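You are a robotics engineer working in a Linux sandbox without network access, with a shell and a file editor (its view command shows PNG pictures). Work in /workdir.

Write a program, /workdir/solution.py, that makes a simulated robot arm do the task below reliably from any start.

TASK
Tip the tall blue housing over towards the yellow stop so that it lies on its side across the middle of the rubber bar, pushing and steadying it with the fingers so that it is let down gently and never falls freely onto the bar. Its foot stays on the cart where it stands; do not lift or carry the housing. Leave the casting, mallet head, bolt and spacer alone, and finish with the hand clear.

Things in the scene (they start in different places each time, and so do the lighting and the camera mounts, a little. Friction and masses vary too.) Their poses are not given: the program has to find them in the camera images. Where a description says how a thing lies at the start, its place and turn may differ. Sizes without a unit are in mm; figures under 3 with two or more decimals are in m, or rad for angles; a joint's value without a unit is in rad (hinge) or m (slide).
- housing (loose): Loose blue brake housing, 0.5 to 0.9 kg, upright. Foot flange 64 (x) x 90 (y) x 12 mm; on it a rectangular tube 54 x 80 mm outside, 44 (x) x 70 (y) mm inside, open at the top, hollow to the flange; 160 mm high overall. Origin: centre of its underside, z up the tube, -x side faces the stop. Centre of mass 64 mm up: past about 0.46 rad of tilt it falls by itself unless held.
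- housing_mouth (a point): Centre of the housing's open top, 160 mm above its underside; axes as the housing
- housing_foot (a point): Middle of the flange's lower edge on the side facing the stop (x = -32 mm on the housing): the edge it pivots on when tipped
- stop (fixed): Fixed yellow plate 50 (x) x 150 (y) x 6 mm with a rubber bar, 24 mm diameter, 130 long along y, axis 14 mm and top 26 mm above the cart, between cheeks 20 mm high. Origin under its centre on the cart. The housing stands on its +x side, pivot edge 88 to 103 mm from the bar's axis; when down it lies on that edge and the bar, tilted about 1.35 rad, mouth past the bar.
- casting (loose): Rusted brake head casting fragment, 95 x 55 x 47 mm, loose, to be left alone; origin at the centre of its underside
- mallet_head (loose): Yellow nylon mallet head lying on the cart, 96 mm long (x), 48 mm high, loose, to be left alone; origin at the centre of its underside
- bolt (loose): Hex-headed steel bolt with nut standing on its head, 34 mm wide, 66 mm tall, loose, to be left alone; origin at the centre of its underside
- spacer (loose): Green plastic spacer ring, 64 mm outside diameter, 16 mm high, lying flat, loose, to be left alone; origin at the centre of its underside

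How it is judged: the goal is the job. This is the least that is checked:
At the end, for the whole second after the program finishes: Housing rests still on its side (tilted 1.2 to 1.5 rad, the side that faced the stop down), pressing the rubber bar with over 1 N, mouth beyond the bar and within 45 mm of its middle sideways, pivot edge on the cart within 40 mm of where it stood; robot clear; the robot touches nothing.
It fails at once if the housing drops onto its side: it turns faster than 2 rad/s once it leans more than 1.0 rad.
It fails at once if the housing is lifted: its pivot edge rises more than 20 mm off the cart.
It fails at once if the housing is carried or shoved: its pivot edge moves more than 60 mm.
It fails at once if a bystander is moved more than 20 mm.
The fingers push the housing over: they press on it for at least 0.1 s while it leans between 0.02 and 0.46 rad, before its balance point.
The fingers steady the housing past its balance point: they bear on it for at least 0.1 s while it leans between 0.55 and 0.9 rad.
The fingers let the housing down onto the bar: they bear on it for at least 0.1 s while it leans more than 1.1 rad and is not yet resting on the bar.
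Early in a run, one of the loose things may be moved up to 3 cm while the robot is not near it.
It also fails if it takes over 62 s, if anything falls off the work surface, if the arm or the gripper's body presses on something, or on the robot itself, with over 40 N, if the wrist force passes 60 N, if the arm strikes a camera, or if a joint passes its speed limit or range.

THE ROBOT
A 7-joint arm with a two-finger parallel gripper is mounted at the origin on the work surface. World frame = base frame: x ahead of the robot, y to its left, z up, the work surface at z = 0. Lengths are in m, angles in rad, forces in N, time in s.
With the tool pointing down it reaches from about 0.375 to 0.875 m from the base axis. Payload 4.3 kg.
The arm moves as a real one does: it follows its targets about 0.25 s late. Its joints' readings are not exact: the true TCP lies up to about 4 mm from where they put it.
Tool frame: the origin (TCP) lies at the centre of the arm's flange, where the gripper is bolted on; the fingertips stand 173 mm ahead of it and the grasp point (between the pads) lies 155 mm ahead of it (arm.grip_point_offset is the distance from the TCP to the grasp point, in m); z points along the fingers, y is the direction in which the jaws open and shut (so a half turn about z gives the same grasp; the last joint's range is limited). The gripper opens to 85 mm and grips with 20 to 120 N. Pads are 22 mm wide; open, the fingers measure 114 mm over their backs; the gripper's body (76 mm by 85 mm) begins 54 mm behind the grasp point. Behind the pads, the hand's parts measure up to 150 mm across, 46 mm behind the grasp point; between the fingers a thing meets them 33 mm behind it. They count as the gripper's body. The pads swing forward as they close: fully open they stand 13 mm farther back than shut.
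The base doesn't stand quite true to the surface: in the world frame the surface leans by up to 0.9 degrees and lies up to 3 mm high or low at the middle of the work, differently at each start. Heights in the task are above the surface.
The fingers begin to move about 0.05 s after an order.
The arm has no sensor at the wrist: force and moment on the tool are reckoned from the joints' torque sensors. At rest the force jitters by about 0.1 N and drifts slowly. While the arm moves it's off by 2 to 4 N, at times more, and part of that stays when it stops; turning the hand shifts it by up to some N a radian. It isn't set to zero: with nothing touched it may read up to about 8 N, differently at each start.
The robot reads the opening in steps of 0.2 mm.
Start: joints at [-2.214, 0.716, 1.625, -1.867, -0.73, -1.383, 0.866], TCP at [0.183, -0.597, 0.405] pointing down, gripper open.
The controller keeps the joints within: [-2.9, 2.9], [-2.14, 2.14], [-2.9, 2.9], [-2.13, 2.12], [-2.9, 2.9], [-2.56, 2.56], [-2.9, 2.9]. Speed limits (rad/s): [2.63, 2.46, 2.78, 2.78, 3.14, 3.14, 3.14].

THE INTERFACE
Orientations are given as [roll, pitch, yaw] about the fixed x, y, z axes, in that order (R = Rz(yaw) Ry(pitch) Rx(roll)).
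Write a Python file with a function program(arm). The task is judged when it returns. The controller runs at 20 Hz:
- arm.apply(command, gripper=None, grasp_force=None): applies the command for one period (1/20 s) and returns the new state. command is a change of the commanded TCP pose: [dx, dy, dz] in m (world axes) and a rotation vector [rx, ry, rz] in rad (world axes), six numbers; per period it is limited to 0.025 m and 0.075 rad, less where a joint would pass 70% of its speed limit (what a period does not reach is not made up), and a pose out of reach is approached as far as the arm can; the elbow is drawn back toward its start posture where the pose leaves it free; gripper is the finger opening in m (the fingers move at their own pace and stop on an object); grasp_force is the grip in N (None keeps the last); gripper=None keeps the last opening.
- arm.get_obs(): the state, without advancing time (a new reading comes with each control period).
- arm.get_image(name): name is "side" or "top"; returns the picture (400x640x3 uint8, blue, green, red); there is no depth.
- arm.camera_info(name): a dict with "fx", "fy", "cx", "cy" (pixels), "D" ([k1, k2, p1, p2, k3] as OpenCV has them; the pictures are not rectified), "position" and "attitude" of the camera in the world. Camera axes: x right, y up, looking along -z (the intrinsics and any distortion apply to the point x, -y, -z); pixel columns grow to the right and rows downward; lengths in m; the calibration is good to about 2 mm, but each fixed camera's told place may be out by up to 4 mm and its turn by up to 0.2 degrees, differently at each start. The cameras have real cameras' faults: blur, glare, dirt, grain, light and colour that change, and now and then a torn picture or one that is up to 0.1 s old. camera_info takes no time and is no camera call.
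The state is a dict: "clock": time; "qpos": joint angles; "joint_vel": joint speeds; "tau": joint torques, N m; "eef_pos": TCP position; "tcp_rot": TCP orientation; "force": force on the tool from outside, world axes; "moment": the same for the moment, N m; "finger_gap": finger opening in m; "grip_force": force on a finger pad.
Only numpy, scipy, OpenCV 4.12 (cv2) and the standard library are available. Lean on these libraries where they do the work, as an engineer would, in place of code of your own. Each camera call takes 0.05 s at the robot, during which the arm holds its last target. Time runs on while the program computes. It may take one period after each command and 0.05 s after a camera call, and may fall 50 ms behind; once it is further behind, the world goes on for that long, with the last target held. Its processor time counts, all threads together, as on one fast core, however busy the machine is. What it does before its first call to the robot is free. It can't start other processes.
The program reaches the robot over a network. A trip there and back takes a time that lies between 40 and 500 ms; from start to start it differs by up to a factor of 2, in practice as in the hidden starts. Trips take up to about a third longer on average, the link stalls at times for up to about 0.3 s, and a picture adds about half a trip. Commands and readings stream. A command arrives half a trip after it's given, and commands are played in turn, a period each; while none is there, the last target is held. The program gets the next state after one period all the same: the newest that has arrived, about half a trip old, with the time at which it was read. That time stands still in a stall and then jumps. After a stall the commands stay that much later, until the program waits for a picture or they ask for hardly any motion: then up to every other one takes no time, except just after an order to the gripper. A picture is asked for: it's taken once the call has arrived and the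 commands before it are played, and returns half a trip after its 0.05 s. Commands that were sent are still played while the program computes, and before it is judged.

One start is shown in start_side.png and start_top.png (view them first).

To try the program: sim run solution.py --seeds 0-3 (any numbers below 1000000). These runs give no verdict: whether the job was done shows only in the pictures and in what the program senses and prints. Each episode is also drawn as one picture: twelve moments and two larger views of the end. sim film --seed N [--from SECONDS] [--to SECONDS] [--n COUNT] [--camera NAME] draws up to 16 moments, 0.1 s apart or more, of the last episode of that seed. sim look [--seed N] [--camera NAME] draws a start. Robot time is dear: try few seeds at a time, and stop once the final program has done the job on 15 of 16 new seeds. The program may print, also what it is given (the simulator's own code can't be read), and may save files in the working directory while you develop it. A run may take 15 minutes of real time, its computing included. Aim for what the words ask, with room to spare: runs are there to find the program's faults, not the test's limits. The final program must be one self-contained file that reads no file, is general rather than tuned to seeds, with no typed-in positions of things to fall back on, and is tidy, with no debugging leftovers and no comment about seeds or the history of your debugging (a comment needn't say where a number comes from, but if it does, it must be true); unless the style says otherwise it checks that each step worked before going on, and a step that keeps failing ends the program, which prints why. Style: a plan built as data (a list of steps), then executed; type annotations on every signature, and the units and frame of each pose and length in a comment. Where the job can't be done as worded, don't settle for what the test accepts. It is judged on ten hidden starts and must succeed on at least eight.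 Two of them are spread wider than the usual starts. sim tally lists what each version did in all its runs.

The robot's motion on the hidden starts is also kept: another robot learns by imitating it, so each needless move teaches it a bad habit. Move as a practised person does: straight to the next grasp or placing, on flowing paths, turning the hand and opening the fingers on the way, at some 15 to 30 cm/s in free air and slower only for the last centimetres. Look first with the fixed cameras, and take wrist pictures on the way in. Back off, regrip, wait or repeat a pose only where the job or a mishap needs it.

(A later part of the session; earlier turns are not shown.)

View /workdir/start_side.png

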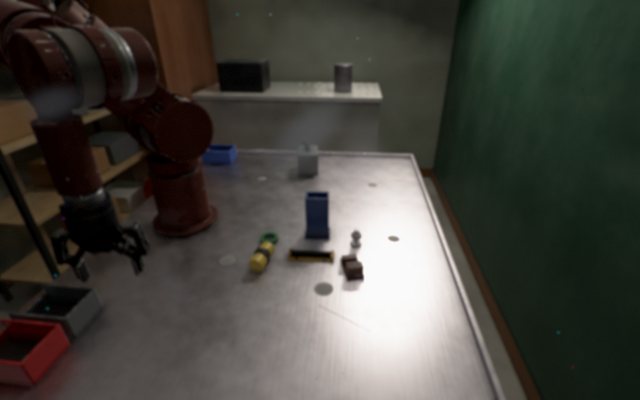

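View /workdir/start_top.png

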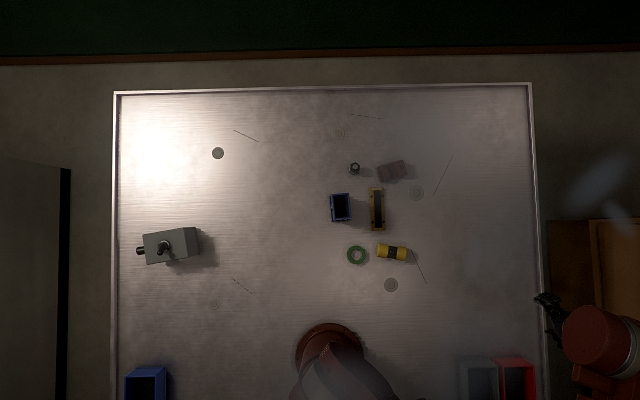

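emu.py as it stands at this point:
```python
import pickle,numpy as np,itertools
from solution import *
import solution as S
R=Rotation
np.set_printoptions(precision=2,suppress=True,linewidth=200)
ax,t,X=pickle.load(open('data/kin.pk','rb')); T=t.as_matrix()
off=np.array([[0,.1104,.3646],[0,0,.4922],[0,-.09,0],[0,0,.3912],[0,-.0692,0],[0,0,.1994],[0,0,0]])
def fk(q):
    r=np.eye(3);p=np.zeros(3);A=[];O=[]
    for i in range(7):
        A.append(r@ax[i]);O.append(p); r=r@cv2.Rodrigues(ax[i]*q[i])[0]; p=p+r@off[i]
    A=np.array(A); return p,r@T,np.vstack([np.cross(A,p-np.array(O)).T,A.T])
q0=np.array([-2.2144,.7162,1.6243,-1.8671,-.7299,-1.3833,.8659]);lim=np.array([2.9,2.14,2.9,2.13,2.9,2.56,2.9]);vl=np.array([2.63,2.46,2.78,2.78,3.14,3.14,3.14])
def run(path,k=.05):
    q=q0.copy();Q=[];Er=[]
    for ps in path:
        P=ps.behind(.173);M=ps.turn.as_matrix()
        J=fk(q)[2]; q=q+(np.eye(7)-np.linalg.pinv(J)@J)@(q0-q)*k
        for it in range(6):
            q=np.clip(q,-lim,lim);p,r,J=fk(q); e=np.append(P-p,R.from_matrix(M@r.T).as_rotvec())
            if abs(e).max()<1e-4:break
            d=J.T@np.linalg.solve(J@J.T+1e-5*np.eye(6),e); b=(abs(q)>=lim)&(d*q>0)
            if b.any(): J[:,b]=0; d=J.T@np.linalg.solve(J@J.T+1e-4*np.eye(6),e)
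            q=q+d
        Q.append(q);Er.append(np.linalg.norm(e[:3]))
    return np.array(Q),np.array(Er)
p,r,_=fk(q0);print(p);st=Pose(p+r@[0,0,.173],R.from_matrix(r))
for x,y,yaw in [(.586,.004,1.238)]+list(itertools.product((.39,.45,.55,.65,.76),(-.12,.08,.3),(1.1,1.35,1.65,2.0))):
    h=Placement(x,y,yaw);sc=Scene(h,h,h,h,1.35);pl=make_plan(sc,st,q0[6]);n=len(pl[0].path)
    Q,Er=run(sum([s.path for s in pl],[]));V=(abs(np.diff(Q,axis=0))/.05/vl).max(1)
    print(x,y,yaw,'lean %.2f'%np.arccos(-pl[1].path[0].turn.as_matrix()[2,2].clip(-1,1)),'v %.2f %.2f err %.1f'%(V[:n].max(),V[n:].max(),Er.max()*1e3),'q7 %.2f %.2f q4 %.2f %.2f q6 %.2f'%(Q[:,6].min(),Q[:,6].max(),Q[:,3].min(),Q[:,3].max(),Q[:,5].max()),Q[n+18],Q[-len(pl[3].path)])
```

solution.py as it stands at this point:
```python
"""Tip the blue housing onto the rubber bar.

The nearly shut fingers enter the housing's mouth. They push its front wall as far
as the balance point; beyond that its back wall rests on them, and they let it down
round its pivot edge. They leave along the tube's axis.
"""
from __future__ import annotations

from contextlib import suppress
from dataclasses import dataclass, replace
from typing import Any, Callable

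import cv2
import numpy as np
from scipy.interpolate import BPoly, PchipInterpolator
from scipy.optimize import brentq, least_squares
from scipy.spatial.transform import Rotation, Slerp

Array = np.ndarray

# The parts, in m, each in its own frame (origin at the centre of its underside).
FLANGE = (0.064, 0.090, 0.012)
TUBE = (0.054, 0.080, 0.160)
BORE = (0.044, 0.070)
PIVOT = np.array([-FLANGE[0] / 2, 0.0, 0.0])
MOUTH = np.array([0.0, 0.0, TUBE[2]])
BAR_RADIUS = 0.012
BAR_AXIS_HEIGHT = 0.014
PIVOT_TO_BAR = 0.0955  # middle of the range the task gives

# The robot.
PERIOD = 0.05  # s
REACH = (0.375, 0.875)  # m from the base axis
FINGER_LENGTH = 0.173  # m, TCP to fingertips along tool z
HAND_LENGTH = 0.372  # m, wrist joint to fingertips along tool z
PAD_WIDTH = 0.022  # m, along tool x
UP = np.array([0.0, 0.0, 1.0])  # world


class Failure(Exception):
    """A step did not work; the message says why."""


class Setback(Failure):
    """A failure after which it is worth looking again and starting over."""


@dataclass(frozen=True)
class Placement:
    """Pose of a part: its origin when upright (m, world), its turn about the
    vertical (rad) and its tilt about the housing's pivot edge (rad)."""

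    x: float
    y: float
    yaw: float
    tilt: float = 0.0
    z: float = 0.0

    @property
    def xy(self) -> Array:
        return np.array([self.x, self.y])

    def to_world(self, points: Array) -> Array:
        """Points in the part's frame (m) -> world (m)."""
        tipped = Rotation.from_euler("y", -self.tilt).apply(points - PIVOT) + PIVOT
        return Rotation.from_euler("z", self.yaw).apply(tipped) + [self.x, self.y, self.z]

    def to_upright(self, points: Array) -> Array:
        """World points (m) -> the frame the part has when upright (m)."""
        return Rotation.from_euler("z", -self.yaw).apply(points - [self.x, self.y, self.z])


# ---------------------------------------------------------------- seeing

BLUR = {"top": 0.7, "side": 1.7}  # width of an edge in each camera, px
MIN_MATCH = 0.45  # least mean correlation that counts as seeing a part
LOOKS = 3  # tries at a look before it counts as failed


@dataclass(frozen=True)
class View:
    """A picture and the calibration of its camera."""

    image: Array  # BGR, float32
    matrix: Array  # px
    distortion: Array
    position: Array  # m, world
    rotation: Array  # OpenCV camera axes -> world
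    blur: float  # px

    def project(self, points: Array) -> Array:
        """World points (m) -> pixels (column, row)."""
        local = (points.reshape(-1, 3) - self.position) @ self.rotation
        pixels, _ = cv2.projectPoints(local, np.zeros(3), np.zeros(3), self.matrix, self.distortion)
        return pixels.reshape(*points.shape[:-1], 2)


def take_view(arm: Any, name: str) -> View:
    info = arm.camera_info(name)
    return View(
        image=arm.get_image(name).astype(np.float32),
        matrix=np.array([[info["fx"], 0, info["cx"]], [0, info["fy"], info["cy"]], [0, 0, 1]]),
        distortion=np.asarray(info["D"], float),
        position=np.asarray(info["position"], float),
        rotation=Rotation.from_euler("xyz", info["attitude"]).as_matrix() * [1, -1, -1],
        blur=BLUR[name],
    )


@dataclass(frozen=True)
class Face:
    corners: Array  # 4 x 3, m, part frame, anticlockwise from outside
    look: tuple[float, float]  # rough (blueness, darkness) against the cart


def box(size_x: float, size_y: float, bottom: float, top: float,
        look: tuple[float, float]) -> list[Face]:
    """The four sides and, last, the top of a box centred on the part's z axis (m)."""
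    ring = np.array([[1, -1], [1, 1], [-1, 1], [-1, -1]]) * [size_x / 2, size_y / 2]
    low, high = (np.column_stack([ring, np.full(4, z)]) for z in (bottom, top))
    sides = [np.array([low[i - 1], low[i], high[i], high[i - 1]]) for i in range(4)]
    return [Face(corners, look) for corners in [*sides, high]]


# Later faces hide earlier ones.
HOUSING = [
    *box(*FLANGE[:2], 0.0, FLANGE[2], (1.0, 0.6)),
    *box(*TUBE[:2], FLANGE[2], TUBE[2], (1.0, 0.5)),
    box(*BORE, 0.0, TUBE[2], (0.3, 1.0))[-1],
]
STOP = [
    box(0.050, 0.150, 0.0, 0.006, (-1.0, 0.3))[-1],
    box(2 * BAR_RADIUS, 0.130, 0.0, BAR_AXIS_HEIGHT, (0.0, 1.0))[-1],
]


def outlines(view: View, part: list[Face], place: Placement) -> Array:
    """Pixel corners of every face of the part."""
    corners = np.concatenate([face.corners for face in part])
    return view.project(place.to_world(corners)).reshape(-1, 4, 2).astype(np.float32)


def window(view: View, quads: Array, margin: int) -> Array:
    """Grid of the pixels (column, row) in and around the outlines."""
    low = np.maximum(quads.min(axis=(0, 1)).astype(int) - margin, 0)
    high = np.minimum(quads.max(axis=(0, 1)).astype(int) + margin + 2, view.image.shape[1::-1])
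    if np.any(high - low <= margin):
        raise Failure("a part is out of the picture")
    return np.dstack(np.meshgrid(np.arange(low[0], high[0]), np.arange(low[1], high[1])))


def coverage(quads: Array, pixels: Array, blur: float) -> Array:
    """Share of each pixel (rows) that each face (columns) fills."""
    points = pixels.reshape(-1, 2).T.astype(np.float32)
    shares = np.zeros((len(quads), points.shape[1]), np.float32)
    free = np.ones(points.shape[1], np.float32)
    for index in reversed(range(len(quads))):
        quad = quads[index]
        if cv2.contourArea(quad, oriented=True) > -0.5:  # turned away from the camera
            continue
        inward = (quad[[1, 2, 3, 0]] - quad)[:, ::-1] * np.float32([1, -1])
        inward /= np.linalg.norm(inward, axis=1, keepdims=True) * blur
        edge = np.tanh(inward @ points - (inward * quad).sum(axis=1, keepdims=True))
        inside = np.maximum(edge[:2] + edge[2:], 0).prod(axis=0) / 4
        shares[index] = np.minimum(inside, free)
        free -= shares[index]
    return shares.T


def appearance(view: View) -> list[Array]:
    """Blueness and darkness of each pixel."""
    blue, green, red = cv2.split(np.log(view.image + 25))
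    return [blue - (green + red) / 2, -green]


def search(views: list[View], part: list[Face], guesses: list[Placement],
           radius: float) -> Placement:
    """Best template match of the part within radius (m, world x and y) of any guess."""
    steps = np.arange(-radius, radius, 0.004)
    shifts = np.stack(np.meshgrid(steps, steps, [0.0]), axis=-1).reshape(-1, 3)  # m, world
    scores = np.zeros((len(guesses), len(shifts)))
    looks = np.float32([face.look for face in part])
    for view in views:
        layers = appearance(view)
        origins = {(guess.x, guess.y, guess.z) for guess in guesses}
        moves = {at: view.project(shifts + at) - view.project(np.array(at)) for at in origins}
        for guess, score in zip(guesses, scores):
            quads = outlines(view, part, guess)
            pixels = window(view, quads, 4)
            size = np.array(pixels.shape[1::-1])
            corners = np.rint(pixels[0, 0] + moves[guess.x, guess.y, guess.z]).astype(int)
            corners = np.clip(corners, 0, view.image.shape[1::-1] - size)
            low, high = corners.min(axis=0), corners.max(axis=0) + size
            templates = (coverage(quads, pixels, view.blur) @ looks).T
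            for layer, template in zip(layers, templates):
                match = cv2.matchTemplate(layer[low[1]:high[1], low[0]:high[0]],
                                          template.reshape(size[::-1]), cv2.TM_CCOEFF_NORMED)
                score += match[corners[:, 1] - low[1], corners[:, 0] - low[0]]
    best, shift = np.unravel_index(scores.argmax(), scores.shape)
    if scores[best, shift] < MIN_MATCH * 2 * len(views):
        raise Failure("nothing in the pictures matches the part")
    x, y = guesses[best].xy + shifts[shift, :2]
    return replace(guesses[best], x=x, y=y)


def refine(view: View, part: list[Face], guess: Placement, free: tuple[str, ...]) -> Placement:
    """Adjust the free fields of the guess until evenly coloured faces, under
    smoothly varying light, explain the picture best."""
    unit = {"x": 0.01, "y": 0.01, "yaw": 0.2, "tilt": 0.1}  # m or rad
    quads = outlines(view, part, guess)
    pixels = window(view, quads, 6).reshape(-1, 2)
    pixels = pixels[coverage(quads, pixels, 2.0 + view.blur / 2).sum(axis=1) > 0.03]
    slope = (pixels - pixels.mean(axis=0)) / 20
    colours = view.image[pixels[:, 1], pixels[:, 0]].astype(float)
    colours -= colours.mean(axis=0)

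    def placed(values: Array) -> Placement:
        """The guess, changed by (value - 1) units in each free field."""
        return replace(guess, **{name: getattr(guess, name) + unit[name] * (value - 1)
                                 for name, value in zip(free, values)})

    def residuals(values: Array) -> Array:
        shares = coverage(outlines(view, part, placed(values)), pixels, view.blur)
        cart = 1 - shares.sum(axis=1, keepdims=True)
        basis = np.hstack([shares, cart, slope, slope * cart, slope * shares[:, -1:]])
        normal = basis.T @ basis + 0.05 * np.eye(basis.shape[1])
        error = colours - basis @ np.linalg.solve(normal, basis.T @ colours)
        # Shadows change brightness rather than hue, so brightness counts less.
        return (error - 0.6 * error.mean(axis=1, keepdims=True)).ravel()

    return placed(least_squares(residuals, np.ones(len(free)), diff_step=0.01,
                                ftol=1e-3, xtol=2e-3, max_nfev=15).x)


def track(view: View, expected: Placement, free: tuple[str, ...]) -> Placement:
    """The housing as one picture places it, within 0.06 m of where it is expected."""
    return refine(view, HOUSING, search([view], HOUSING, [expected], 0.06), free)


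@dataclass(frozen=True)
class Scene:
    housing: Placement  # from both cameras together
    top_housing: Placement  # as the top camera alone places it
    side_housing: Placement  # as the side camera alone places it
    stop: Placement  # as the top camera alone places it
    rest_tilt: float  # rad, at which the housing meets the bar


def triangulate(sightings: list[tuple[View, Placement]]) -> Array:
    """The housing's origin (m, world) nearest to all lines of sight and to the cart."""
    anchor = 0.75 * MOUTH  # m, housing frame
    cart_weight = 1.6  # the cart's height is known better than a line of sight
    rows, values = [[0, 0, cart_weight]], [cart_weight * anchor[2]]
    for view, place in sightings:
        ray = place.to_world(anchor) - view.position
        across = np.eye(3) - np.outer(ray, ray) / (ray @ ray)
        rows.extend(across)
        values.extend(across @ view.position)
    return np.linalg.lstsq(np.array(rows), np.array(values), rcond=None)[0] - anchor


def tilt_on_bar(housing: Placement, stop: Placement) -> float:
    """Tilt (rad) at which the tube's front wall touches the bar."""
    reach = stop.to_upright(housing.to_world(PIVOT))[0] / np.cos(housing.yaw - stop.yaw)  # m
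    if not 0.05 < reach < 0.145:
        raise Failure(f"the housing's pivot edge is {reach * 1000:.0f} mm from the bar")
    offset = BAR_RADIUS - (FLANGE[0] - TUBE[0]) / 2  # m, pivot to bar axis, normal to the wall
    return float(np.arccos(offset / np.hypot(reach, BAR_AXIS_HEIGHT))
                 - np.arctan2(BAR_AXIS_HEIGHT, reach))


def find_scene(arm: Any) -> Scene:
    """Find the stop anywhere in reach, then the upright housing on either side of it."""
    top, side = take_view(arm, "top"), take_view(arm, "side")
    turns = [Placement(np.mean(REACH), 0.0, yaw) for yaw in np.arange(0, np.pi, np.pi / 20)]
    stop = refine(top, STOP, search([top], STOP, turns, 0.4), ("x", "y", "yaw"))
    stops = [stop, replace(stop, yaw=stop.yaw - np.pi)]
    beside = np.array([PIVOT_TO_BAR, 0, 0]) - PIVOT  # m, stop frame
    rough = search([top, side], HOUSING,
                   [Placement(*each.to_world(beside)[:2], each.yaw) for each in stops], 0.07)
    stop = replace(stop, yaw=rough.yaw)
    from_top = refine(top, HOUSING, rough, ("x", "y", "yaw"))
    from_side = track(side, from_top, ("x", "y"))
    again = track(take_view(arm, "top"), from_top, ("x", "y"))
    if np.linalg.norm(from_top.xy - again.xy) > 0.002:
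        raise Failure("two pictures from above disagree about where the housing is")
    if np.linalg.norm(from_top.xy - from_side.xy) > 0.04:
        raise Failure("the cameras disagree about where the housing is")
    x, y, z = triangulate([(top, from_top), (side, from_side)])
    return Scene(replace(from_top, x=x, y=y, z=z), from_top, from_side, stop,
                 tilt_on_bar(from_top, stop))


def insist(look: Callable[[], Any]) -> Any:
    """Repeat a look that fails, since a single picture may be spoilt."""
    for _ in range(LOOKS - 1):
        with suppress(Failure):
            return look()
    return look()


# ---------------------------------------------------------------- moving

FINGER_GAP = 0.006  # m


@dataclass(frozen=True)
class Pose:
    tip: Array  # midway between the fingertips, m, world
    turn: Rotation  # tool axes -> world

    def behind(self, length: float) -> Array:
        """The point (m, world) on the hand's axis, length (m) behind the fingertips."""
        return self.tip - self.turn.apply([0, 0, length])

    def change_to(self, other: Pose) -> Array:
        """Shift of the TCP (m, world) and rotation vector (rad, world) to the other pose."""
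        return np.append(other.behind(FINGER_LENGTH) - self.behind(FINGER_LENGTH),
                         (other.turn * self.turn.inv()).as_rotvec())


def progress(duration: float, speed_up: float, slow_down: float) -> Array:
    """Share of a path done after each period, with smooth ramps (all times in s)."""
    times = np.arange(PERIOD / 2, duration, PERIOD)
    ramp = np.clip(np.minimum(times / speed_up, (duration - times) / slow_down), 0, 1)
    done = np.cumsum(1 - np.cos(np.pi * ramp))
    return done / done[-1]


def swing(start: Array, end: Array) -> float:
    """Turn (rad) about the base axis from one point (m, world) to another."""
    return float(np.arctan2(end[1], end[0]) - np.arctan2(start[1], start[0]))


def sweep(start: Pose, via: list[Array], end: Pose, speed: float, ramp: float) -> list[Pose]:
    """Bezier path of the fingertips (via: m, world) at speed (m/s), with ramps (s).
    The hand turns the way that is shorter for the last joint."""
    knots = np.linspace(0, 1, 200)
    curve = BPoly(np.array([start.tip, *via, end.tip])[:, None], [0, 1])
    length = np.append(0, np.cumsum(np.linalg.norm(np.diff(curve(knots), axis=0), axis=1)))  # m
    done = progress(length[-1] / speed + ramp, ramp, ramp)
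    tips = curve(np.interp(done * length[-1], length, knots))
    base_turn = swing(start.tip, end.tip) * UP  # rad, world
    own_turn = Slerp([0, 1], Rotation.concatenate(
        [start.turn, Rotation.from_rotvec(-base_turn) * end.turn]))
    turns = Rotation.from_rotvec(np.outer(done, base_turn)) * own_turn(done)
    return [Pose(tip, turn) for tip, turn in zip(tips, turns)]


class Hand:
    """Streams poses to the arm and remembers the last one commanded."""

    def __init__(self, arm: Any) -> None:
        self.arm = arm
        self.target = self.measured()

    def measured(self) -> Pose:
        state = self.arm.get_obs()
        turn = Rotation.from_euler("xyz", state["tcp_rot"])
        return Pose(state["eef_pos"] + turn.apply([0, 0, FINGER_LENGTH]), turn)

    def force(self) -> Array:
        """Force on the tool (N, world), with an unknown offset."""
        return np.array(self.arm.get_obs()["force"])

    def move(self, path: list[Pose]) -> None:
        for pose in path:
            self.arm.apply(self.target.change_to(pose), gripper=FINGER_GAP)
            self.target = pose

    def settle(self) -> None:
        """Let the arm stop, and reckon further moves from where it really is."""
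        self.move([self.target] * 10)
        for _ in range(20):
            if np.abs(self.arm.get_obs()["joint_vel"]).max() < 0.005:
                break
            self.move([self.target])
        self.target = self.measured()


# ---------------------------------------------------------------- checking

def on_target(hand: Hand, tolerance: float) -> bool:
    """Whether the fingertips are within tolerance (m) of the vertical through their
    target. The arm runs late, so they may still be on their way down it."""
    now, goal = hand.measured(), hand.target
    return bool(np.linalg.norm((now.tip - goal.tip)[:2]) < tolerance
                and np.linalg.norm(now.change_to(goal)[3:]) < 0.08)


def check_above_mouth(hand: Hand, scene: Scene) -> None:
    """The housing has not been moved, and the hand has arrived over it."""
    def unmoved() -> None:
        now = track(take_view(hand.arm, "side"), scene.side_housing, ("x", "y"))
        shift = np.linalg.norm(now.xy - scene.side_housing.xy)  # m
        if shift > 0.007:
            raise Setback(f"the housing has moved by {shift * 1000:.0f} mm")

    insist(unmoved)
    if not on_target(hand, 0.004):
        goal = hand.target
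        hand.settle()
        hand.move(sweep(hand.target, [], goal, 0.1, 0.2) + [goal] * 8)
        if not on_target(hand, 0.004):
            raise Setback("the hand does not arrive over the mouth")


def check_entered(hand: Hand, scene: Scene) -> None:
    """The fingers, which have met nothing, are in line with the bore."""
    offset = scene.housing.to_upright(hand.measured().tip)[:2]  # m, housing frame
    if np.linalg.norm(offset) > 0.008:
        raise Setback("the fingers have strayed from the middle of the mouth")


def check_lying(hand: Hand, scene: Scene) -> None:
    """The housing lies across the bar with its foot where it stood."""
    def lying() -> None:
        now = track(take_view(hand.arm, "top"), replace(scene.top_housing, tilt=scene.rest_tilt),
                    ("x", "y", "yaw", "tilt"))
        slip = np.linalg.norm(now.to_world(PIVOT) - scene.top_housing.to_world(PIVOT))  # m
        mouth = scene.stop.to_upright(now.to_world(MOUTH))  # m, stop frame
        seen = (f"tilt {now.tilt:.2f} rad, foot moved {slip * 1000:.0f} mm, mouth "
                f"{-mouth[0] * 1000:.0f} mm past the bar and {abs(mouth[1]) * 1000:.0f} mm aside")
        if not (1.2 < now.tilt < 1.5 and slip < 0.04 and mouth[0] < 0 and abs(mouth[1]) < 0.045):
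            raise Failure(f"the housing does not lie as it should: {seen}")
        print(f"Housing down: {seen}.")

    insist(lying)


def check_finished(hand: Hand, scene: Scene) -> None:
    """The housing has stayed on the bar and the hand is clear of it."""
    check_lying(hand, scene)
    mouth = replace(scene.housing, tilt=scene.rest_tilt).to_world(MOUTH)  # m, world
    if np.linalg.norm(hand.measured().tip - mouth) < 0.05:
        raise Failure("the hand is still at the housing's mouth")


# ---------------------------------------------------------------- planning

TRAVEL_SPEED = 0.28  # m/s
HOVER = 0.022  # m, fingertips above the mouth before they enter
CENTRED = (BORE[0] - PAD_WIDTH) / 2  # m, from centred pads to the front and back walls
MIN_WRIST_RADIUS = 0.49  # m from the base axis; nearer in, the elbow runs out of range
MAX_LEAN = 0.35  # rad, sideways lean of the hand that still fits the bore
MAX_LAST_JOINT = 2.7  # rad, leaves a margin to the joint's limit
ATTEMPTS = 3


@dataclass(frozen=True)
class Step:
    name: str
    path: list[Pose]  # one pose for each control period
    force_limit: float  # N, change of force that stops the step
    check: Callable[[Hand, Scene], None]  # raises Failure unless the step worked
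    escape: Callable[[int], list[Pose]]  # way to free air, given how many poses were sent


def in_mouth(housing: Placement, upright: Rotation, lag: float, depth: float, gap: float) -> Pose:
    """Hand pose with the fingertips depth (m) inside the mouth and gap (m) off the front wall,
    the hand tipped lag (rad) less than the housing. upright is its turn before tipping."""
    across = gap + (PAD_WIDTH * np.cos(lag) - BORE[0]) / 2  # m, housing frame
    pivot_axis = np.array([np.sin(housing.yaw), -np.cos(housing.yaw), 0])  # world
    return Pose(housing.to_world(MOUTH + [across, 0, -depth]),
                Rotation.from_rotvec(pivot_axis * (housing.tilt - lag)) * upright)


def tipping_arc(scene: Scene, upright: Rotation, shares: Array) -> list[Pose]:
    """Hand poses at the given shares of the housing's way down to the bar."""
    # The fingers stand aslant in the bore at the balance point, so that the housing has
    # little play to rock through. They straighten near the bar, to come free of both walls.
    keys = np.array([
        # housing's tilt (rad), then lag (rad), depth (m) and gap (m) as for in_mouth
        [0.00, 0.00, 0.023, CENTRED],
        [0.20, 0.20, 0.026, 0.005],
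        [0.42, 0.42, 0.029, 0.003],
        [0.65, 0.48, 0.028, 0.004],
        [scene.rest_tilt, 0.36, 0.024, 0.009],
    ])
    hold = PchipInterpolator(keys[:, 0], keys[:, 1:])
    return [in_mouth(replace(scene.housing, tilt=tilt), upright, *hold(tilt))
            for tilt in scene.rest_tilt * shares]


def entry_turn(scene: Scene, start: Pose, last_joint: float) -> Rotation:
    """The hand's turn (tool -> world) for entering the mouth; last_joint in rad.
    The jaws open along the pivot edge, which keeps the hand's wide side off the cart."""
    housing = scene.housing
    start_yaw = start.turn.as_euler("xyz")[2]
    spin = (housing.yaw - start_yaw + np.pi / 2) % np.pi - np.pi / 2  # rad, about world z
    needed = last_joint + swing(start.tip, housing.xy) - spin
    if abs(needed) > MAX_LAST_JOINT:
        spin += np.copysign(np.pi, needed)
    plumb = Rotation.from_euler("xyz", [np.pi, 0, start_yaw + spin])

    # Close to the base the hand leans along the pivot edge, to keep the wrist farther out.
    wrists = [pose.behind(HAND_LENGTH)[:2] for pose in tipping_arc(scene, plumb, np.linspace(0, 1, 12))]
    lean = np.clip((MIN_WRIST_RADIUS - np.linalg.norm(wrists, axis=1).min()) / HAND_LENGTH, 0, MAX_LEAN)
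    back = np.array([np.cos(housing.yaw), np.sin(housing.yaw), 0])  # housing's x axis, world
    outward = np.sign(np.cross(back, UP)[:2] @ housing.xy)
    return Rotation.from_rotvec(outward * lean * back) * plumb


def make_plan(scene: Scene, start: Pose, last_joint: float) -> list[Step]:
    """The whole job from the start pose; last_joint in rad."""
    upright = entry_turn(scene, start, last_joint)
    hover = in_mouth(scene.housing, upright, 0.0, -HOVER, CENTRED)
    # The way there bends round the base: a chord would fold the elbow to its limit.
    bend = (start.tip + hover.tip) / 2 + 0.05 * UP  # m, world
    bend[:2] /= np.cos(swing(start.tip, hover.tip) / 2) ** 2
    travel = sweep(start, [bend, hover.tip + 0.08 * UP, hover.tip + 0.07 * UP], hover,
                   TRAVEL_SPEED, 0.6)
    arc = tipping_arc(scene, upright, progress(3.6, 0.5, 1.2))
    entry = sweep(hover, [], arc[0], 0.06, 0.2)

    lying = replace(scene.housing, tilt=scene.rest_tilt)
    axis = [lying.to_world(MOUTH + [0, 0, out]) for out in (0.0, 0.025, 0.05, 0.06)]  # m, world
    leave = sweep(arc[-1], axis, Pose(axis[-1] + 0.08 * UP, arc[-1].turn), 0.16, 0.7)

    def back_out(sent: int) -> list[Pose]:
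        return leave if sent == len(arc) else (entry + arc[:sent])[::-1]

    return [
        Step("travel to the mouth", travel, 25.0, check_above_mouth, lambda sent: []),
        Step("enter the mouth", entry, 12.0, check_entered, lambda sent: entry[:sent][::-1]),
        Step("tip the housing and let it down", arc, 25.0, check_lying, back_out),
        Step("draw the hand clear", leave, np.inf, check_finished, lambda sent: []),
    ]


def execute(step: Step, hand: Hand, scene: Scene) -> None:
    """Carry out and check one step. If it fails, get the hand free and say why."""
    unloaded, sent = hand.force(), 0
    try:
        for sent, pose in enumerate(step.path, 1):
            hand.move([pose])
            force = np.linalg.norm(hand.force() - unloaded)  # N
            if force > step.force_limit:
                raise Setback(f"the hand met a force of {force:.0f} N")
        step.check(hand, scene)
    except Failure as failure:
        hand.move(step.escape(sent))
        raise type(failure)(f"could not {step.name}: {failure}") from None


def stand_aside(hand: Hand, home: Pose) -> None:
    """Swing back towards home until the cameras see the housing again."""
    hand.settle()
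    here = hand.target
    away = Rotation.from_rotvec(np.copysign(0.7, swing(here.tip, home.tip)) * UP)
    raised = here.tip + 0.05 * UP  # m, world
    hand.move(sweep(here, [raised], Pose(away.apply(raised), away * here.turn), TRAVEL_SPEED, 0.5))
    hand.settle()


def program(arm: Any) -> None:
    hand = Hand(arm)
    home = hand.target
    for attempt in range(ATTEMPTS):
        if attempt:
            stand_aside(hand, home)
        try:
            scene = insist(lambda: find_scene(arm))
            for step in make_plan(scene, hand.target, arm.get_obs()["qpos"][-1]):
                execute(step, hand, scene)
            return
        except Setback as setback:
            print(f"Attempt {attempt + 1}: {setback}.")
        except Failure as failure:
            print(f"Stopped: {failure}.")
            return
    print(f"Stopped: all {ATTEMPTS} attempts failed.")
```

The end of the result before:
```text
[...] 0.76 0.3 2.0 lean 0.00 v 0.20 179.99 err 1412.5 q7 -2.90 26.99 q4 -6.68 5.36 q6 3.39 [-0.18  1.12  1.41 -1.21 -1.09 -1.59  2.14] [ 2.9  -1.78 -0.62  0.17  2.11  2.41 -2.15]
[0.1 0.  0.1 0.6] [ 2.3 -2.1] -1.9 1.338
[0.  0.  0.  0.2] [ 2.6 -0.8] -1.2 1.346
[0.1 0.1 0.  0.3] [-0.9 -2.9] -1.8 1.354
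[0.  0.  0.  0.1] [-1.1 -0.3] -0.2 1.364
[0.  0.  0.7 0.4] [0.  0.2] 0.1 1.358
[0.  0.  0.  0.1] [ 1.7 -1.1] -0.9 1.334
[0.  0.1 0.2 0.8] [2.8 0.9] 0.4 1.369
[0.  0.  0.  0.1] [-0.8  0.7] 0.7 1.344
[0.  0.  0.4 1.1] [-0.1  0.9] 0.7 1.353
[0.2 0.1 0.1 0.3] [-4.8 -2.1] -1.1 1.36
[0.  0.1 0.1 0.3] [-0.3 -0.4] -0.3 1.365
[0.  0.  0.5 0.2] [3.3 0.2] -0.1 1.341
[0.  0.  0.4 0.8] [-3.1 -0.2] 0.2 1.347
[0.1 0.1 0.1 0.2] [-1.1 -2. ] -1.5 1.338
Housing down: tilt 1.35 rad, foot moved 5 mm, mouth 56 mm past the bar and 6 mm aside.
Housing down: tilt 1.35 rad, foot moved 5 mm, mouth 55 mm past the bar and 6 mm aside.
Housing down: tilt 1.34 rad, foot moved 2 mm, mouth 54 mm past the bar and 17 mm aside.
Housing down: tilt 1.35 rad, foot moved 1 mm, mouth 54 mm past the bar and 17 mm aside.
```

```bash
cd /workdir; python3 - <<'E'
s=open('solution.py').read()
a=s.index('def in_mouth'); b=s.index('    def back_out')
s=s[:a]+'''@dataclass(frozen=True)
class Posture:
    """How the hand is held. Its jaws open along the pivot edge, which keeps
    its wide side off the cart."""

    yaw: float  # rad about the housing's z axis, 0 or pi
    lean: float = 0.0  # rad about the housing's x axis; positive takes the wrist towards -y
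    last_lag: float = LAST_LAG[0]  # rad, hand tipped less than the housing on the bar


def in_mouth(housing: Placement, posture: Posture, lag: float, depth: float, gap: float) -> Pose:
    """Hand pose with the fingertips depth (m) inside the mouth and gap (m) off the
    front wall, and the hand tipped lag (rad) less than the housing."""
    held = Rotation.from_euler("xzx", [np.pi, posture.yaw, posture.lean])
    turn = Rotation.from_euler("yz", [lag - housing.tilt, housing.yaw]) * held
    # Leaning fingers are kept in the middle of the bore, with the lower one at the depth.
    rise = FINGERTIPS_WIDTH / 2 * abs(np.sin(posture.lean))  # m, along the pads
    tip = MOUTH + [gap + (PAD_WIDTH * np.cos(lag) - BORE[0]) / 2 + rise * np.sin(lag),
                   0.75 * DEPTH * np.tan(posture.lean),
                   rise * np.cos(lag) - depth]  # m, housing frame
    return Pose(housing.to_world(tip), turn)


def tipping_arc(scene: Scene, posture: Posture, shares: Array) -> list[Pose]:
    """Hand poses at the given shares of the housing's way down to the bar."""
    # The fingers stand aslant in the bore at the balance point, so that the housing has
    # little play to rock through. They ease out near the bar, to come free of both walls.
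    keys = np.array([
        # housing's tilt (rad), then lag (rad), depth (m) and gap (m) as for in_mouth
        [0.00, 0.00, DEPTH, CENTRED],
        [0.20, 0.20, 0.026, 0.005],
        [0.42, 0.42, 0.029, 0.003],
        [0.65, 0.48, 0.027, 0.004],
        [scene.rest_tilt, posture.last_lag, 0.011 / np.tan(posture.last_lag), 0.009],
    ])
    hold = PchipInterpolator(keys[:, 0], keys[:, 1:])
    return [in_mouth(replace(scene.housing, tilt=tilt), posture, *hold(tilt))
            for tilt in scene.rest_tilt * shares]


def choose_posture(scene: Scene, start: Pose) -> Posture:
    """The plainest posture that keeps the wrist within the elbow's range while tipping."""
    yaw = 0.0 if np.cos(start.turn.as_euler("xyz")[2] - scene.housing.yaw) > 0 else np.pi

    def strain(posture: Posture) -> float:
        arc = tipping_arc(scene, posture, np.linspace(0, 1, 4))
        radii = np.linalg.norm([pose.behind(HAND_LENGTH)[:2] for pose in arc], axis=1)  # m
        outside = np.abs(radii - np.clip(radii, *WRIST_RADIUS)).max()  # m
        return outside + 0.08 * abs(posture.lean) + 0.06 * posture.last_lag

    return min((Posture(yaw, lean, lag) for lean in np.linspace(-MAX_LEAN, MAX_LEAN, 9)
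                for lag in LAST_LAG), key=strain)


def make_plan(scene: Scene, start: Pose) -> list[Step]:
    """The whole job, from the start pose."""
    posture = choose_posture(scene, start)
    hover = in_mouth(scene.housing, posture, 0.0, -HOVER, CENTRED)
    # The way there bends round the base: a chord would fold the elbow to its limit.
    bend = (start.tip + hover.tip) / 2 + 0.05 * UP  # m, world
    bend[:2] *= max(1.0, BEND_RADIUS / np.linalg.norm(bend[:2]))
    travel = sweep(start, [bend, hover.tip + 0.08 * UP, hover.tip + 0.07 * UP], hover,
                   TRAVEL_SPEED, 0.6)
    arc = tipping_arc(scene, posture, progress(3.6, 0.5, 1.2))
    entry = sweep(hover, [], arc[0], 0.06, 0.2)

    # Out along the tube's axis, then up, with the hand coming more upright.
    lying = replace(scene.housing, tilt=scene.rest_tilt)
    axis = [in_mouth(lying, posture, posture.last_lag + 0.4, -out, 0.013)
            for out in (0.0, 0.025, 0.05, 0.055)]
    clear = Pose(axis[-1].tip + 0.08 * UP, axis[-1].turn)
    leave = sweep(arc[-1], [pose.tip for pose in axis], clear, 0.16, 0.7)

'''+s[b:]
a=s.index('MIN_WRIST_RADIUS ='); b=s.index('ATTEMPTS =')
s=s[:a]+'''DEPTH = 0.023  # m, fingertips inside the mouth when the push begins
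BEND_RADIUS = 0.66  # m from the base axis, of the point that draws the travel outwards
WRIST_RADIUS = (0.50, 0.82)  # m from the base axis, between a folded and a stretched elbow
MAX_LEAN = 0.36  # rad, sideways lean of the hand that still fits the bore
LAST_LAG = (0.45, 0.55, 0.65, 0.75)  # rad, choices for Posture.last_lag
'''+s[b:]
s=s.replace(', arm.get_obs()["qpos"][-1])',')').replace('UP = np','FINGERTIPS_WIDTH = 0.022  # m, along tool y, about, over both nearly shut fingers\nUP = np')
open('solution.py','w').write(s)
e=open('emu.py').read()
e=e.replace(',st,q0[6])',',st);po=choose_posture(sc,st)').replace("'lean %.2f'%np.arccos(-pl[1].path[0].turn.as_matrix()[2,2].clip(-1,1))","'lean %.2f lag %.2f'%(po.lean,po.last_lag)").replace('(.39,.45,.55,.65,.76),(-.12,.08,.3),(1.1,1.35,1.65,2.0)','(.40,.47,.56,.65,.74),(-.1,.1,.3),(1.15,1.4,1.7,1.95)')
open('emu.py','w').write(e)
E
python3 emu.py
```

```text
[ 0.18 -0.6   0.4 ]
0.586 0.004 1.238 lean 0.00 lag 0.45 v 0.25 0.25 err 0.1 q7 0.87 2.78 q4 -2.13 -1.87 q6 -0.73 [-0.84  0.66  1.34 -2.05 -0.75 -1.06  2.78] [-1.57  1.17  1.35 -1.96 -0.29 -0.87  1.68]
0.4 -0.1 1.15 lean 0.27 lag 0.45 v 0.77 0.31 err 0.1 q7 0.87 2.19 q4 -2.13 -1.85 q6 -0.95 [-0.81  0.41  0.84 -2.13 -0.23 -0.99  2.16] [-1.8   1.15  1.26 -1.9  -0.26 -1.3   1.47]
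0.4 -0.1 1.4 lean 0.27 lag 0.45 v 0.70 0.29 err 0.1 q7 0.87 2.00 q4 -2.13 -1.67 q6 -1.01 [-0.75  0.42  0.81 -2.13 -0.28 -1.01  1.98] [-1.63  1.23  1.3  -1.68 -0.35 -1.56  1.43]
0.4 -0.1 1.7 lean 0.27 lag 0.45 v 0.65 0.30 err 0.1 q7 0.87 1.76 q4 -2.13 -1.42 q6 -1.00 [-0.62  0.41  0.71 -2.13 -0.33 -1.    1.74] [-1.39  1.31  1.34 -1.44 -0.46 -1.83  1.33]
0.4 -0.1 1.95 lean 0.36 lag 0.45 v 0.62 0.21 err 0.1 q7 0.87 1.75 q4 -2.13 -1.16 q6 -1.11 [-0.63  0.45  0.82 -2.13 -0.44 -1.11  1.67] [-1.14  1.38  1.36 -1.2  -0.6  -2.11  1.2 ]
0.4 0.1 1.15 lean 0.36 lag 0.45 v 0.55 0.33 err 0.1 q7 0.87 2.61 q4 -2.13 -1.86 q6 -0.88 [-0.57  0.46  1.03 -2.13 -0.14 -1.01  2.54] [-1.3   0.88  0.79 -2.13  0.22 -0.92  1.09]
0.4 0.1 1.4 lean 0.36 lag 0.45 v 0.30 0.26 err 0.1 q7 0.87 2.54 q4 -2.13 -1.87 q6 -0.97 [-0.58  0.5   1.13 -2.13 -0.24 -1.08  2.45] [-1.44  1.12  1.27 -2.05 -0.22 -1.17  1.56]
0.4 0.1 1.7 lean 0.27 lag 0.45 v 0.49 0.33 err 0.1 q7 0.87 2.14 q4 -2.13 -1.86 q6 -0.97 [-0.31  0.42  0.84 -2.13 -0.24 -1.    2.12] [-1.3   1.21  1.33 -1.86 -0.32 -1.39  1.52]
0.4 0.1 1.95 lean 0.27 lag 0.45 v 0.47 0.31 err 0.2 q7 0.87 1.95 q4 -2.13 -1.63 q6 -1.01 [-0.23  0.41  0.79 -2.13 -0.29 -1.01  1.94] [-1.11  1.28  1.36 -1.64 -0.4  -1.63  1.46]
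0.4 0.3 1.15 lean 0.36 lag 0.45 v 0.51 0.49 err 0.1 q7 0.39 2.90 q4 -2.13 -1.87 q6 -0.75 [-0.2   0.56  1.05 -1.98 -0.17 -1.    2.9 ] [-0.37  0.9  -0.02 -2.13  1.1  -1.01  0.39]
0.4 0.3 1.4 lean 0.36 lag 0.45 v 0.28 0.42 err 0.1 q7 0.87 2.90 q4 -2.13 -1.87 q6 -0.79 [-0.31  0.67  1.3  -1.99 -0.35 -1.14  2.9 ] [-0.83  0.88  0.79 -2.13  0.39 -0.79  1.11]
0.4 0.3 1.7 lean 0.18 lag 0.45 v 0.36 0.32 err 0.1 q7 0.87 2.85 q4 -2.13 -1.87 q6 -0.75 [-0.31  0.62  1.43 -2.13 -0.53 -1.09  2.85] [-1.04  1.05  1.26 -2.13 -0.13 -0.84  1.57]
0.4 0.3 1.95 lean 0.09 lag 0.45 v 0.48 0.27 err 0.2 q7 0.87 2.54 q4 -2.13 -1.87 q6 -0.78 [-0.06  0.46  1.06 -2.13 -0.45 -0.91  2.45] [-0.99  1.19  1.38 -1.98 -0.31 -1.06  1.63]
0.47 -0.1 1.15 lean 0.09 lag 0.45 v 0.77 0.31 err 0.1 q7 0.87 2.31 q4 -2.13 -1.87 q6 -0.78 [-0.78  0.41  0.86 -2.13 -0.35 -0.85  2.29] [-1.79  1.14  1.29 -1.93 -0.23 -1.09  1.5 ]
0.47 -0.1 1.4 lean 0.09 lag 0.45 v 0.75 0.28 err 0.1 q7 0.87 2.10 q4 -2.13 -1.68 q6 -0.86 [-0.76  0.41  0.85 -2.13 -0.38 -0.86  2.07] [-1.63  1.24  1.34 -1.68 -0.34 -1.39  1.46]
0.47 -0.1 1.7 lean 0.09 lag 0.45 v 0.73 0.26 err 0.1 q7 0.87 1.83 q4 -2.13 -1.35 q6 -0.86 [-0.71  0.41  0.81 -2.13 -0.39 -0.86  1.79] [-1.39  1.34  1.39 -1.37 -0.45 -1.73  1.35]
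0.47 -0.1 1.95 lean 0.09 lag 0.55 v 0.70 0.23 err 0.2 q7 0.87 1.65 q4 -2.13 -1.19 q6 -0.84 [-0.66  0.4   0.76 -2.13 -0.41 -0.84  1.55] [-1.2   1.35  1.42 -1.21 -0.59 -1.89  1.24]
0.47 0.1 1.15 lean 0.36 lag 0.45 v 0.24 0.35 err 0.1 q7 0.87 2.77 q4 -2.13 -1.87 q6 -0.87 [-0.73  0.67  1.32 -2.01 -0.37 -1.18  2.77] [-1.48  1.06  1.23 -2.13 -0.11 -0.93  1.6 ]
0.47 0.1 1.4 lean 0.18 lag 0.45 v 0.28 0.25 err 0.1 q7 0.87 2.65 q4 -2.13 -1.87 q6 -0.82 [-0.62  0.51  1.22 -2.13 -0.42 -1.01  2.59] [-1.45  1.12  1.3  -2.04 -0.22 -1.01  1.58]
0.47 0.1 1.7 lean 0.09 lag 0.45 v 0.53 0.33 err 0.1 q7 0.87 2.20 q4 -2.13 -1.81 q6 -0.83 [-0.35  0.41  0.85 -2.13 -0.37 -0.86  2.18] [-1.32  1.23  1.37 -1.82 -0.33 -1.27  1.53]
0.47 0.1 1.95 lean 0.09 lag 0.45 v 0.52 0.30 err 0.2 q7 0.87 1.98 q4 -2.13 -1.54 q6 -0.86 [-0.32  0.41  0.83 -2.13 -0.38 -0.86  1.95] [-1.13  1.31  1.41 -1.56 -0.41 -1.56  1.45]
0.47 0.3 1.15 lean 0.36 lag 0.45 v 0.43 0.56 err 0.1 q7 0.85 2.90 q4 -2.13 -1.77 q6 -0.68 [-0.22  0.68  1.06 -1.8  -0.27 -1.13  2.9 ] [-0.72  0.84  0.56 -2.13  0.78 -0.73  0.85]
0.47 0.3 1.4 lean 0.27 lag 0.45 v 0.26 0.51 err 0.1 q7 0.87 2.90 q4 -2.13 -1.83 q6 -0.68 [-0.29  0.72  1.27 -1.88 -0.48 -1.2   2.9 ] [-0.99  0.96  1.08 -2.13  0.14 -0.69  1.44]
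0.47 0.3 1.7 lean 0.00 lag 0.45 v 0.44 5.53 err 76.5 q7 0.87 2.90 q4 -2.13 -1.87 q6 -0.98 [-0.31  0.61  1.37 -2.13 -0.72 -1.01  2.9 ] [-1.21  2.14  2.23 -2.13 -1.04 -1.78  2.47]
0.47 0.3 1.95 lean 0.00 lag 0.45 v 0.45 0.24 err 0.2 q7 0.87 2.66 q4 -2.13 -1.86 q6 -0.82 [-0.29  0.59  1.33 -2.13 -0.7  -0.99  2.63] [-0.99  1.26  1.42 -1.86 -0.38 -1.09  1.66]
0.56 -0.1 1.15 lean 0.00 lag 0.45 v 0.27 0.22 err 0.1 q7 0.87 2.69 q4 -2.13 -1.87 q6 -0.80 [-1.03  0.62  1.34 -2.1  -0.72 -1.02  2.68] [-1.72  1.19  1.35 -1.88 -0.3  -1.    1.62]
0.56 -0.1 1.4 lean 0.00 lag 0.45 v 0.24 0.19 err 0.1 q7 0.87 2.47 q4 -2.11 -1.56 q6 -1.03 [-1.06  0.64  1.39 -2.11 -0.75 -1.04  2.47] [-1.55  1.3   1.4  -1.57 -0.38 -1.35  1.53]
0.56 -0.1 1.7 lean 0.00 lag 0.45 v 0.24 0.21 err 0.1 q7 0.87 2.20 q4 -2.12 -1.13 q6 -1.08 [-1.09  0.67  1.45 -2.12 -0.78 -1.08  2.2 ] [-1.28  1.41  1.46 -1.16 -0.5  -1.76  1.38]
0.56 -0.1 1.95 lean -0.09 lag 0.75 v 0.55 0.17 err 0.1 q7 0.87 1.86 q4 -2.13 -1.25 q6 -0.78 [-0.94  0.49  1.11 -2.13 -0.61 -0.78  1.73] [-1.19  1.29  1.45 -1.25 -0.67 -1.66  1.28]
0.56 0.1 1.15 lean 0.09 lag 0.45 v 0.25 0.38 err 0.1 q7 0.87 2.90 q4 -2.13 -1.87 q6 -0.59 [-0.64  0.64  1.26 -2.   -0.61 -1.07  2.9 ] [-1.39  0.97  1.14 -2.13  0.08 -0.62  1.44]
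0.56 0.1 1.4 lean 0.00 lag 0.45 v 0.27 0.26 err 0.1 q7 0.87 2.81 q4 -2.13 -1.87 q6 -0.67 [-0.7   0.64  1.38 -2.11 -0.74 -1.04  2.81] [-1.42  1.15  1.33 -2.   -0.27 -0.85  1.65]
0.56 0.1 1.7 lean 0.00 lag 0.45 v 0.27 0.20 err 0.1 q7 0.87 2.55 q4 -2.13 -1.64 q6 -1.04 [-0.73  0.66  1.43 -2.12 -0.77 -1.07  2.55] [-1.25  1.31  1.42 -1.65 -0.4  -1.29  1.59]
0.56 0.1 1.95 lean 0.00 lag 0.45 v 0.27 0.18 err 0.1 q7 0.87 2.32 q4 -2.12 -1.30 q6 -1.10 [-0.75  0.69  1.48 -2.12 -0.79 -1.1   2.32] [-1.04  1.39  1.47 -1.32 -0.48 -1.63  1.46]
0.56 0.3 1.15 lean 0.36 lag 0.45 v 0.34 0.48 err 0.1 q7 0.87 2.90 q4 -2.13 -1.50 q6 -0.58 [-0.23  0.84  1.12 -1.55 -0.41 -1.33  2.9 ] [-1.03  1.01  1.16 -2.13  0.09 -0.58  1.66]
0.56 0.3 1.4 lean 0.00 lag 0.45 v 0.43 0.45 err 0.1 q7 0.87 2.90 q4 -2.13 -1.81 q6 -0.42 [-0.12  0.65  1.01 -1.84 -0.64 -1.03  2.9 ] [-0.98  0.94  1.08 -2.13  0.26 -0.43  1.36]
0.56 0.3 1.7 lean 0.00 lag 0.45 v 0.27 0.22 err 0.1 q7 0.87 2.81 q4 -2.13 -1.84 q6 -0.86 [-0.33  0.78  1.39 -1.92 -0.84 -1.2   2.81] [-1.05  1.25  1.42 -1.9  -0.41 -0.9   1.81]
0.56 0.3 1.95 lean 0.00 lag 0.45 v 0.27 0.19 err 0.1 q7 0.87 2.58 q4 -2.13 -1.55 q6 -1.07 [-0.35  0.81  1.42 -1.92 -0.86 -1.23  2.58] [-0.88  1.35  1.46 -1.56 -0.45 -1.29  1.66]
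0.65 -0.1 1.15 lean 0.00 lag 0.45 v 0.23 0.20 err 0.1 q7 0.87 2.66 q4 -1.93 -1.70 q6 -0.96 [-0.91  0.79  1.3  -1.83 -0.82 -1.2   2.65] [-1.57  1.27  1.38 -1.7  -0.37 -1.05  1.71]
0.65 -0.1 1.4 lean 0.00 lag 0.45 v 0.23 0.17 err 0.1 q7 0.87 2.43 q4 -1.93 -1.31 q6 -1.19 [-0.93  0.81  1.35 -1.84 -0.85 -1.23  2.43] [-1.38  1.38  1.45 -1.33 -0.45 -1.45  1.57]
0.65 -0.1 1.7 lean -0.27 lag 0.45 v 0.25 0.21 err 0.2 q7 0.87 2.28 q4 -2.13 -1.14 q6 -0.75 [-1.04  0.64  1.29 -2.13 -0.98 -0.75  2.27] [-1.31  1.44  1.52 -1.17 -0.5  -1.52  1.4 ]
0.65 -0.1 1.95 lean -0.36 lag 0.75 v 0.36 0.18 err 0.1 q7 0.87 1.89 q4 -2.13 -1.18 q6 -0.51 [-0.99  0.56  1.1  -2.13 -0.78 -0.51  1.8 ] [-1.2   1.35  1.51 -1.18 -0.67 -1.47  1.26]
0.65 0.1 1.15 lean 0.00 lag 0.45 v 0.24 0.37 err 0.1 q7 0.87 2.90 q4 -2.13 -1.75 q6 -0.50 [-0.55  0.74  1.19 -1.81 -0.76 -1.14  2.9 ] [-1.38  1.08  1.28 -2.09 -0.22 -0.54  1.78]
0.65 0.1 1.4 lean 0.00 lag 0.45 v 0.24 0.21 err 0.1 q7 0.87 2.73 q4 -2.02 -1.76 q6 -0.92 [-0.62  0.8   1.34 -1.84 -0.84 -1.22  2.73] [-1.31  1.26  1.4  -1.79 -0.39 -0.97  1.77]
0.65 0.1 1.7 lean 0.00 lag 0.45 v 0.24 0.17 err 0.1 q7 0.87 2.46 q4 -2.02 -1.33 q6 -1.22 [-0.64  0.83  1.39 -1.85 -0.87 -1.25  2.45] [-1.09  1.39  1.47 -1.34 -0.47 -1.45  1.59]
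0.65 0.1 1.95 lean -0.18 lag 0.55 v 0.25 0.18 err 0.1 q7 0.87 2.34 q4 -2.11 -1.22 q6 -1.01 [-0.77  0.77  1.46 -2.06 -0.99 -1.02  2.34] [-1.    1.39  1.51 -1.24 -0.56 -1.5   1.47]
0.65 0.3 1.15 lean 0.09 lag 0.45 v 0.39 0.54 err 0.1 q7 0.87 2.90 q4 -2.13 -1.40 q6 -0.29 [-0.05  0.81  0.91 -1.44 -0.57 -1.23  2.9 ] [-0.96  0.96  1.12 -2.13  0.2  -0.29  1.59]
0.65 0.3 1.4 lean 0.00 lag 0.45 v 0.26 0.23 err 0.1 q7 0.87 2.90 q4 -2.10 -1.56 q6 -0.54 [-0.22  0.86  1.23 -1.62 -0.84 -1.28  2.9 ] [-1.06  1.16  1.34 -2.03 -0.41 -0.54  2.  ]
0.65 0.3 1.7 lean 0.00 lag 0.45 v 0.26 0.19 err 0.1 q7 0.87 2.67 q4 -2.10 -1.57 q6 -1.05 [-0.28  0.93  1.37 -1.64 -0.93 -1.36  2.66] [-0.93  1.34  1.45 -1.61 -0.46 -1.09  1.81]
0.65 0.3 1.95 lean 0.00 lag 0.45 v 0.26 0.16 err 0.1 q7 0.87 2.43 q4 -2.11 -1.16 q6 -1.16 [-0.3   0.94  1.4  -1.65 -0.95 -1.39  2.43] [-0.72  1.44  1.53 -1.17 -0.53 -1.52  1.62]
0.74 -0.1 1.15 lean 0.00 lag 0.45 v 0.23 0.18 err 0.1 q7 0.87 2.58 q4 -1.92 -1.43 q6 -1.09 [-0.78  0.95  1.3  -1.51 -0.92 -1.39  2.58] [-1.42  1.34  1.42 -1.48 -0.44 -1.15  1.76]
0.74 -0.1 1.4 lean -0.09 lag 0.55 v 0.23 0.16 err 0.1 q7 0.87 2.41 q4 -1.95 -1.20 q6 -1.22 [-0.84  0.92  1.34 -1.65 -0.99 -1.28  2.41] [-1.26  1.37  1.48 -1.21 -0.56 -1.39  1.63]
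0.74 -0.1 1.7 lean -0.36 lag 0.75 v 0.22 0.16 err 0.1 q7 0.87 2.34 q4 -2.05 -1.23 q6 -0.89 [-1.04  0.86  1.41 -1.98 -1.21 -0.92  2.34] [-1.21  1.34  1.5  -1.23 -0.7  -1.28  1.47]
0.74 -0.1 1.95 lean -0.36 lag 0.75 v 0.21 0.39 err 0.1 q7 0.87 1.97 q4 -2.02 -0.56 q6 -0.90 [-1.07  0.89  1.44 -1.94 -1.1  -0.91  1.97] [-0.91  1.46  1.68 -0.59 -0.9  -1.76  1.12]
0.74 0.1 1.15 lean 0.00 lag 0.45 v 0.24 0.22 err 0.1 q7 0.87 2.85 q4 -2.00 -1.44 q6 -0.66 [-0.51  0.95  1.3  -1.51 -0.92 -1.38  2.84] [-1.29  1.2   1.35 -1.89 -0.41 -0.66  1.96]
0.74 0.1 1.4 lean 0.00 lag 0.45 v 0.24 0.18 err 0.1 q7 0.87 2.61 q4 -2.00 -1.44 q6 -1.08 [-0.52  0.96  1.33 -1.52 -0.94 -1.4   2.61] [-1.17  1.34  1.44 -1.51 -0.46 -1.12  1.79]
0.74 0.1 1.7 lean -0.18 lag 0.45 v 0.24 0.17 err 0.1 q7 0.87 2.48 q4 -2.07 -1.21 q6 -1.10 [-0.64  0.9   1.39 -1.78 -1.08 -1.19  2.48] [-1.05  1.43  1.52 -1.23 -0.53 -1.35  1.6 ]
0.74 0.1 1.95 lean -0.36 lag 0.75 v 0.24 0.16 err 0.1 q7 0.87 2.38 q4 -2.13 -1.27 q6 -0.91 [-0.78  0.89  1.46 -1.99 -1.24 -0.96  2.37] [-0.97  1.35  1.51 -1.27 -0.72 -1.26  1.51]
0.74 0.3 1.15 lean 0.00 lag 0.45 v 0.30 0.24 err 0.1 q7 0.87 2.90 q4 -2.09 -1.18 q6 -0.22 [-0.05  0.96  1.03 -1.22 -0.8  -1.38  2.9 ] [-0.93  1.03  1.18 -2.05 -0.24 -0.22  2.04]
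0.74 0.3 1.4 lean 0.00 lag 0.45 v 0.26 0.20 err 0.1 q7 0.87 2.78 q4 -2.08 -1.21 q6 -0.73 [-0.19  1.06  1.35 -1.3  -1.02 -1.52  2.77] [-0.97  1.27  1.39 -1.77 -0.5  -0.73  2.03]
0.74 0.3 1.7 lean 0.00 lag 0.45 v 0.26 0.16 err 0.1 q7 0.87 2.48 q4 -2.08 -1.22 q6 -1.18 [-0.2   1.07  1.38 -1.3  -1.04 -1.53  2.48] [-0.79  1.43  1.51 -1.25 -0.54 -1.31  1.77]
0.74 0.3 1.95 lean -0.27 lag 0.55 v 0.43 0.17 err 0.1 q7 0.87 2.49 q4 -2.13 -1.22 q6 -0.88 [-0.37  0.98  1.42 -1.72 -1.21 -1.19  2.49] [-0.75  1.41  1.53 -1.23 -0.64 -1.25  1.66]
```

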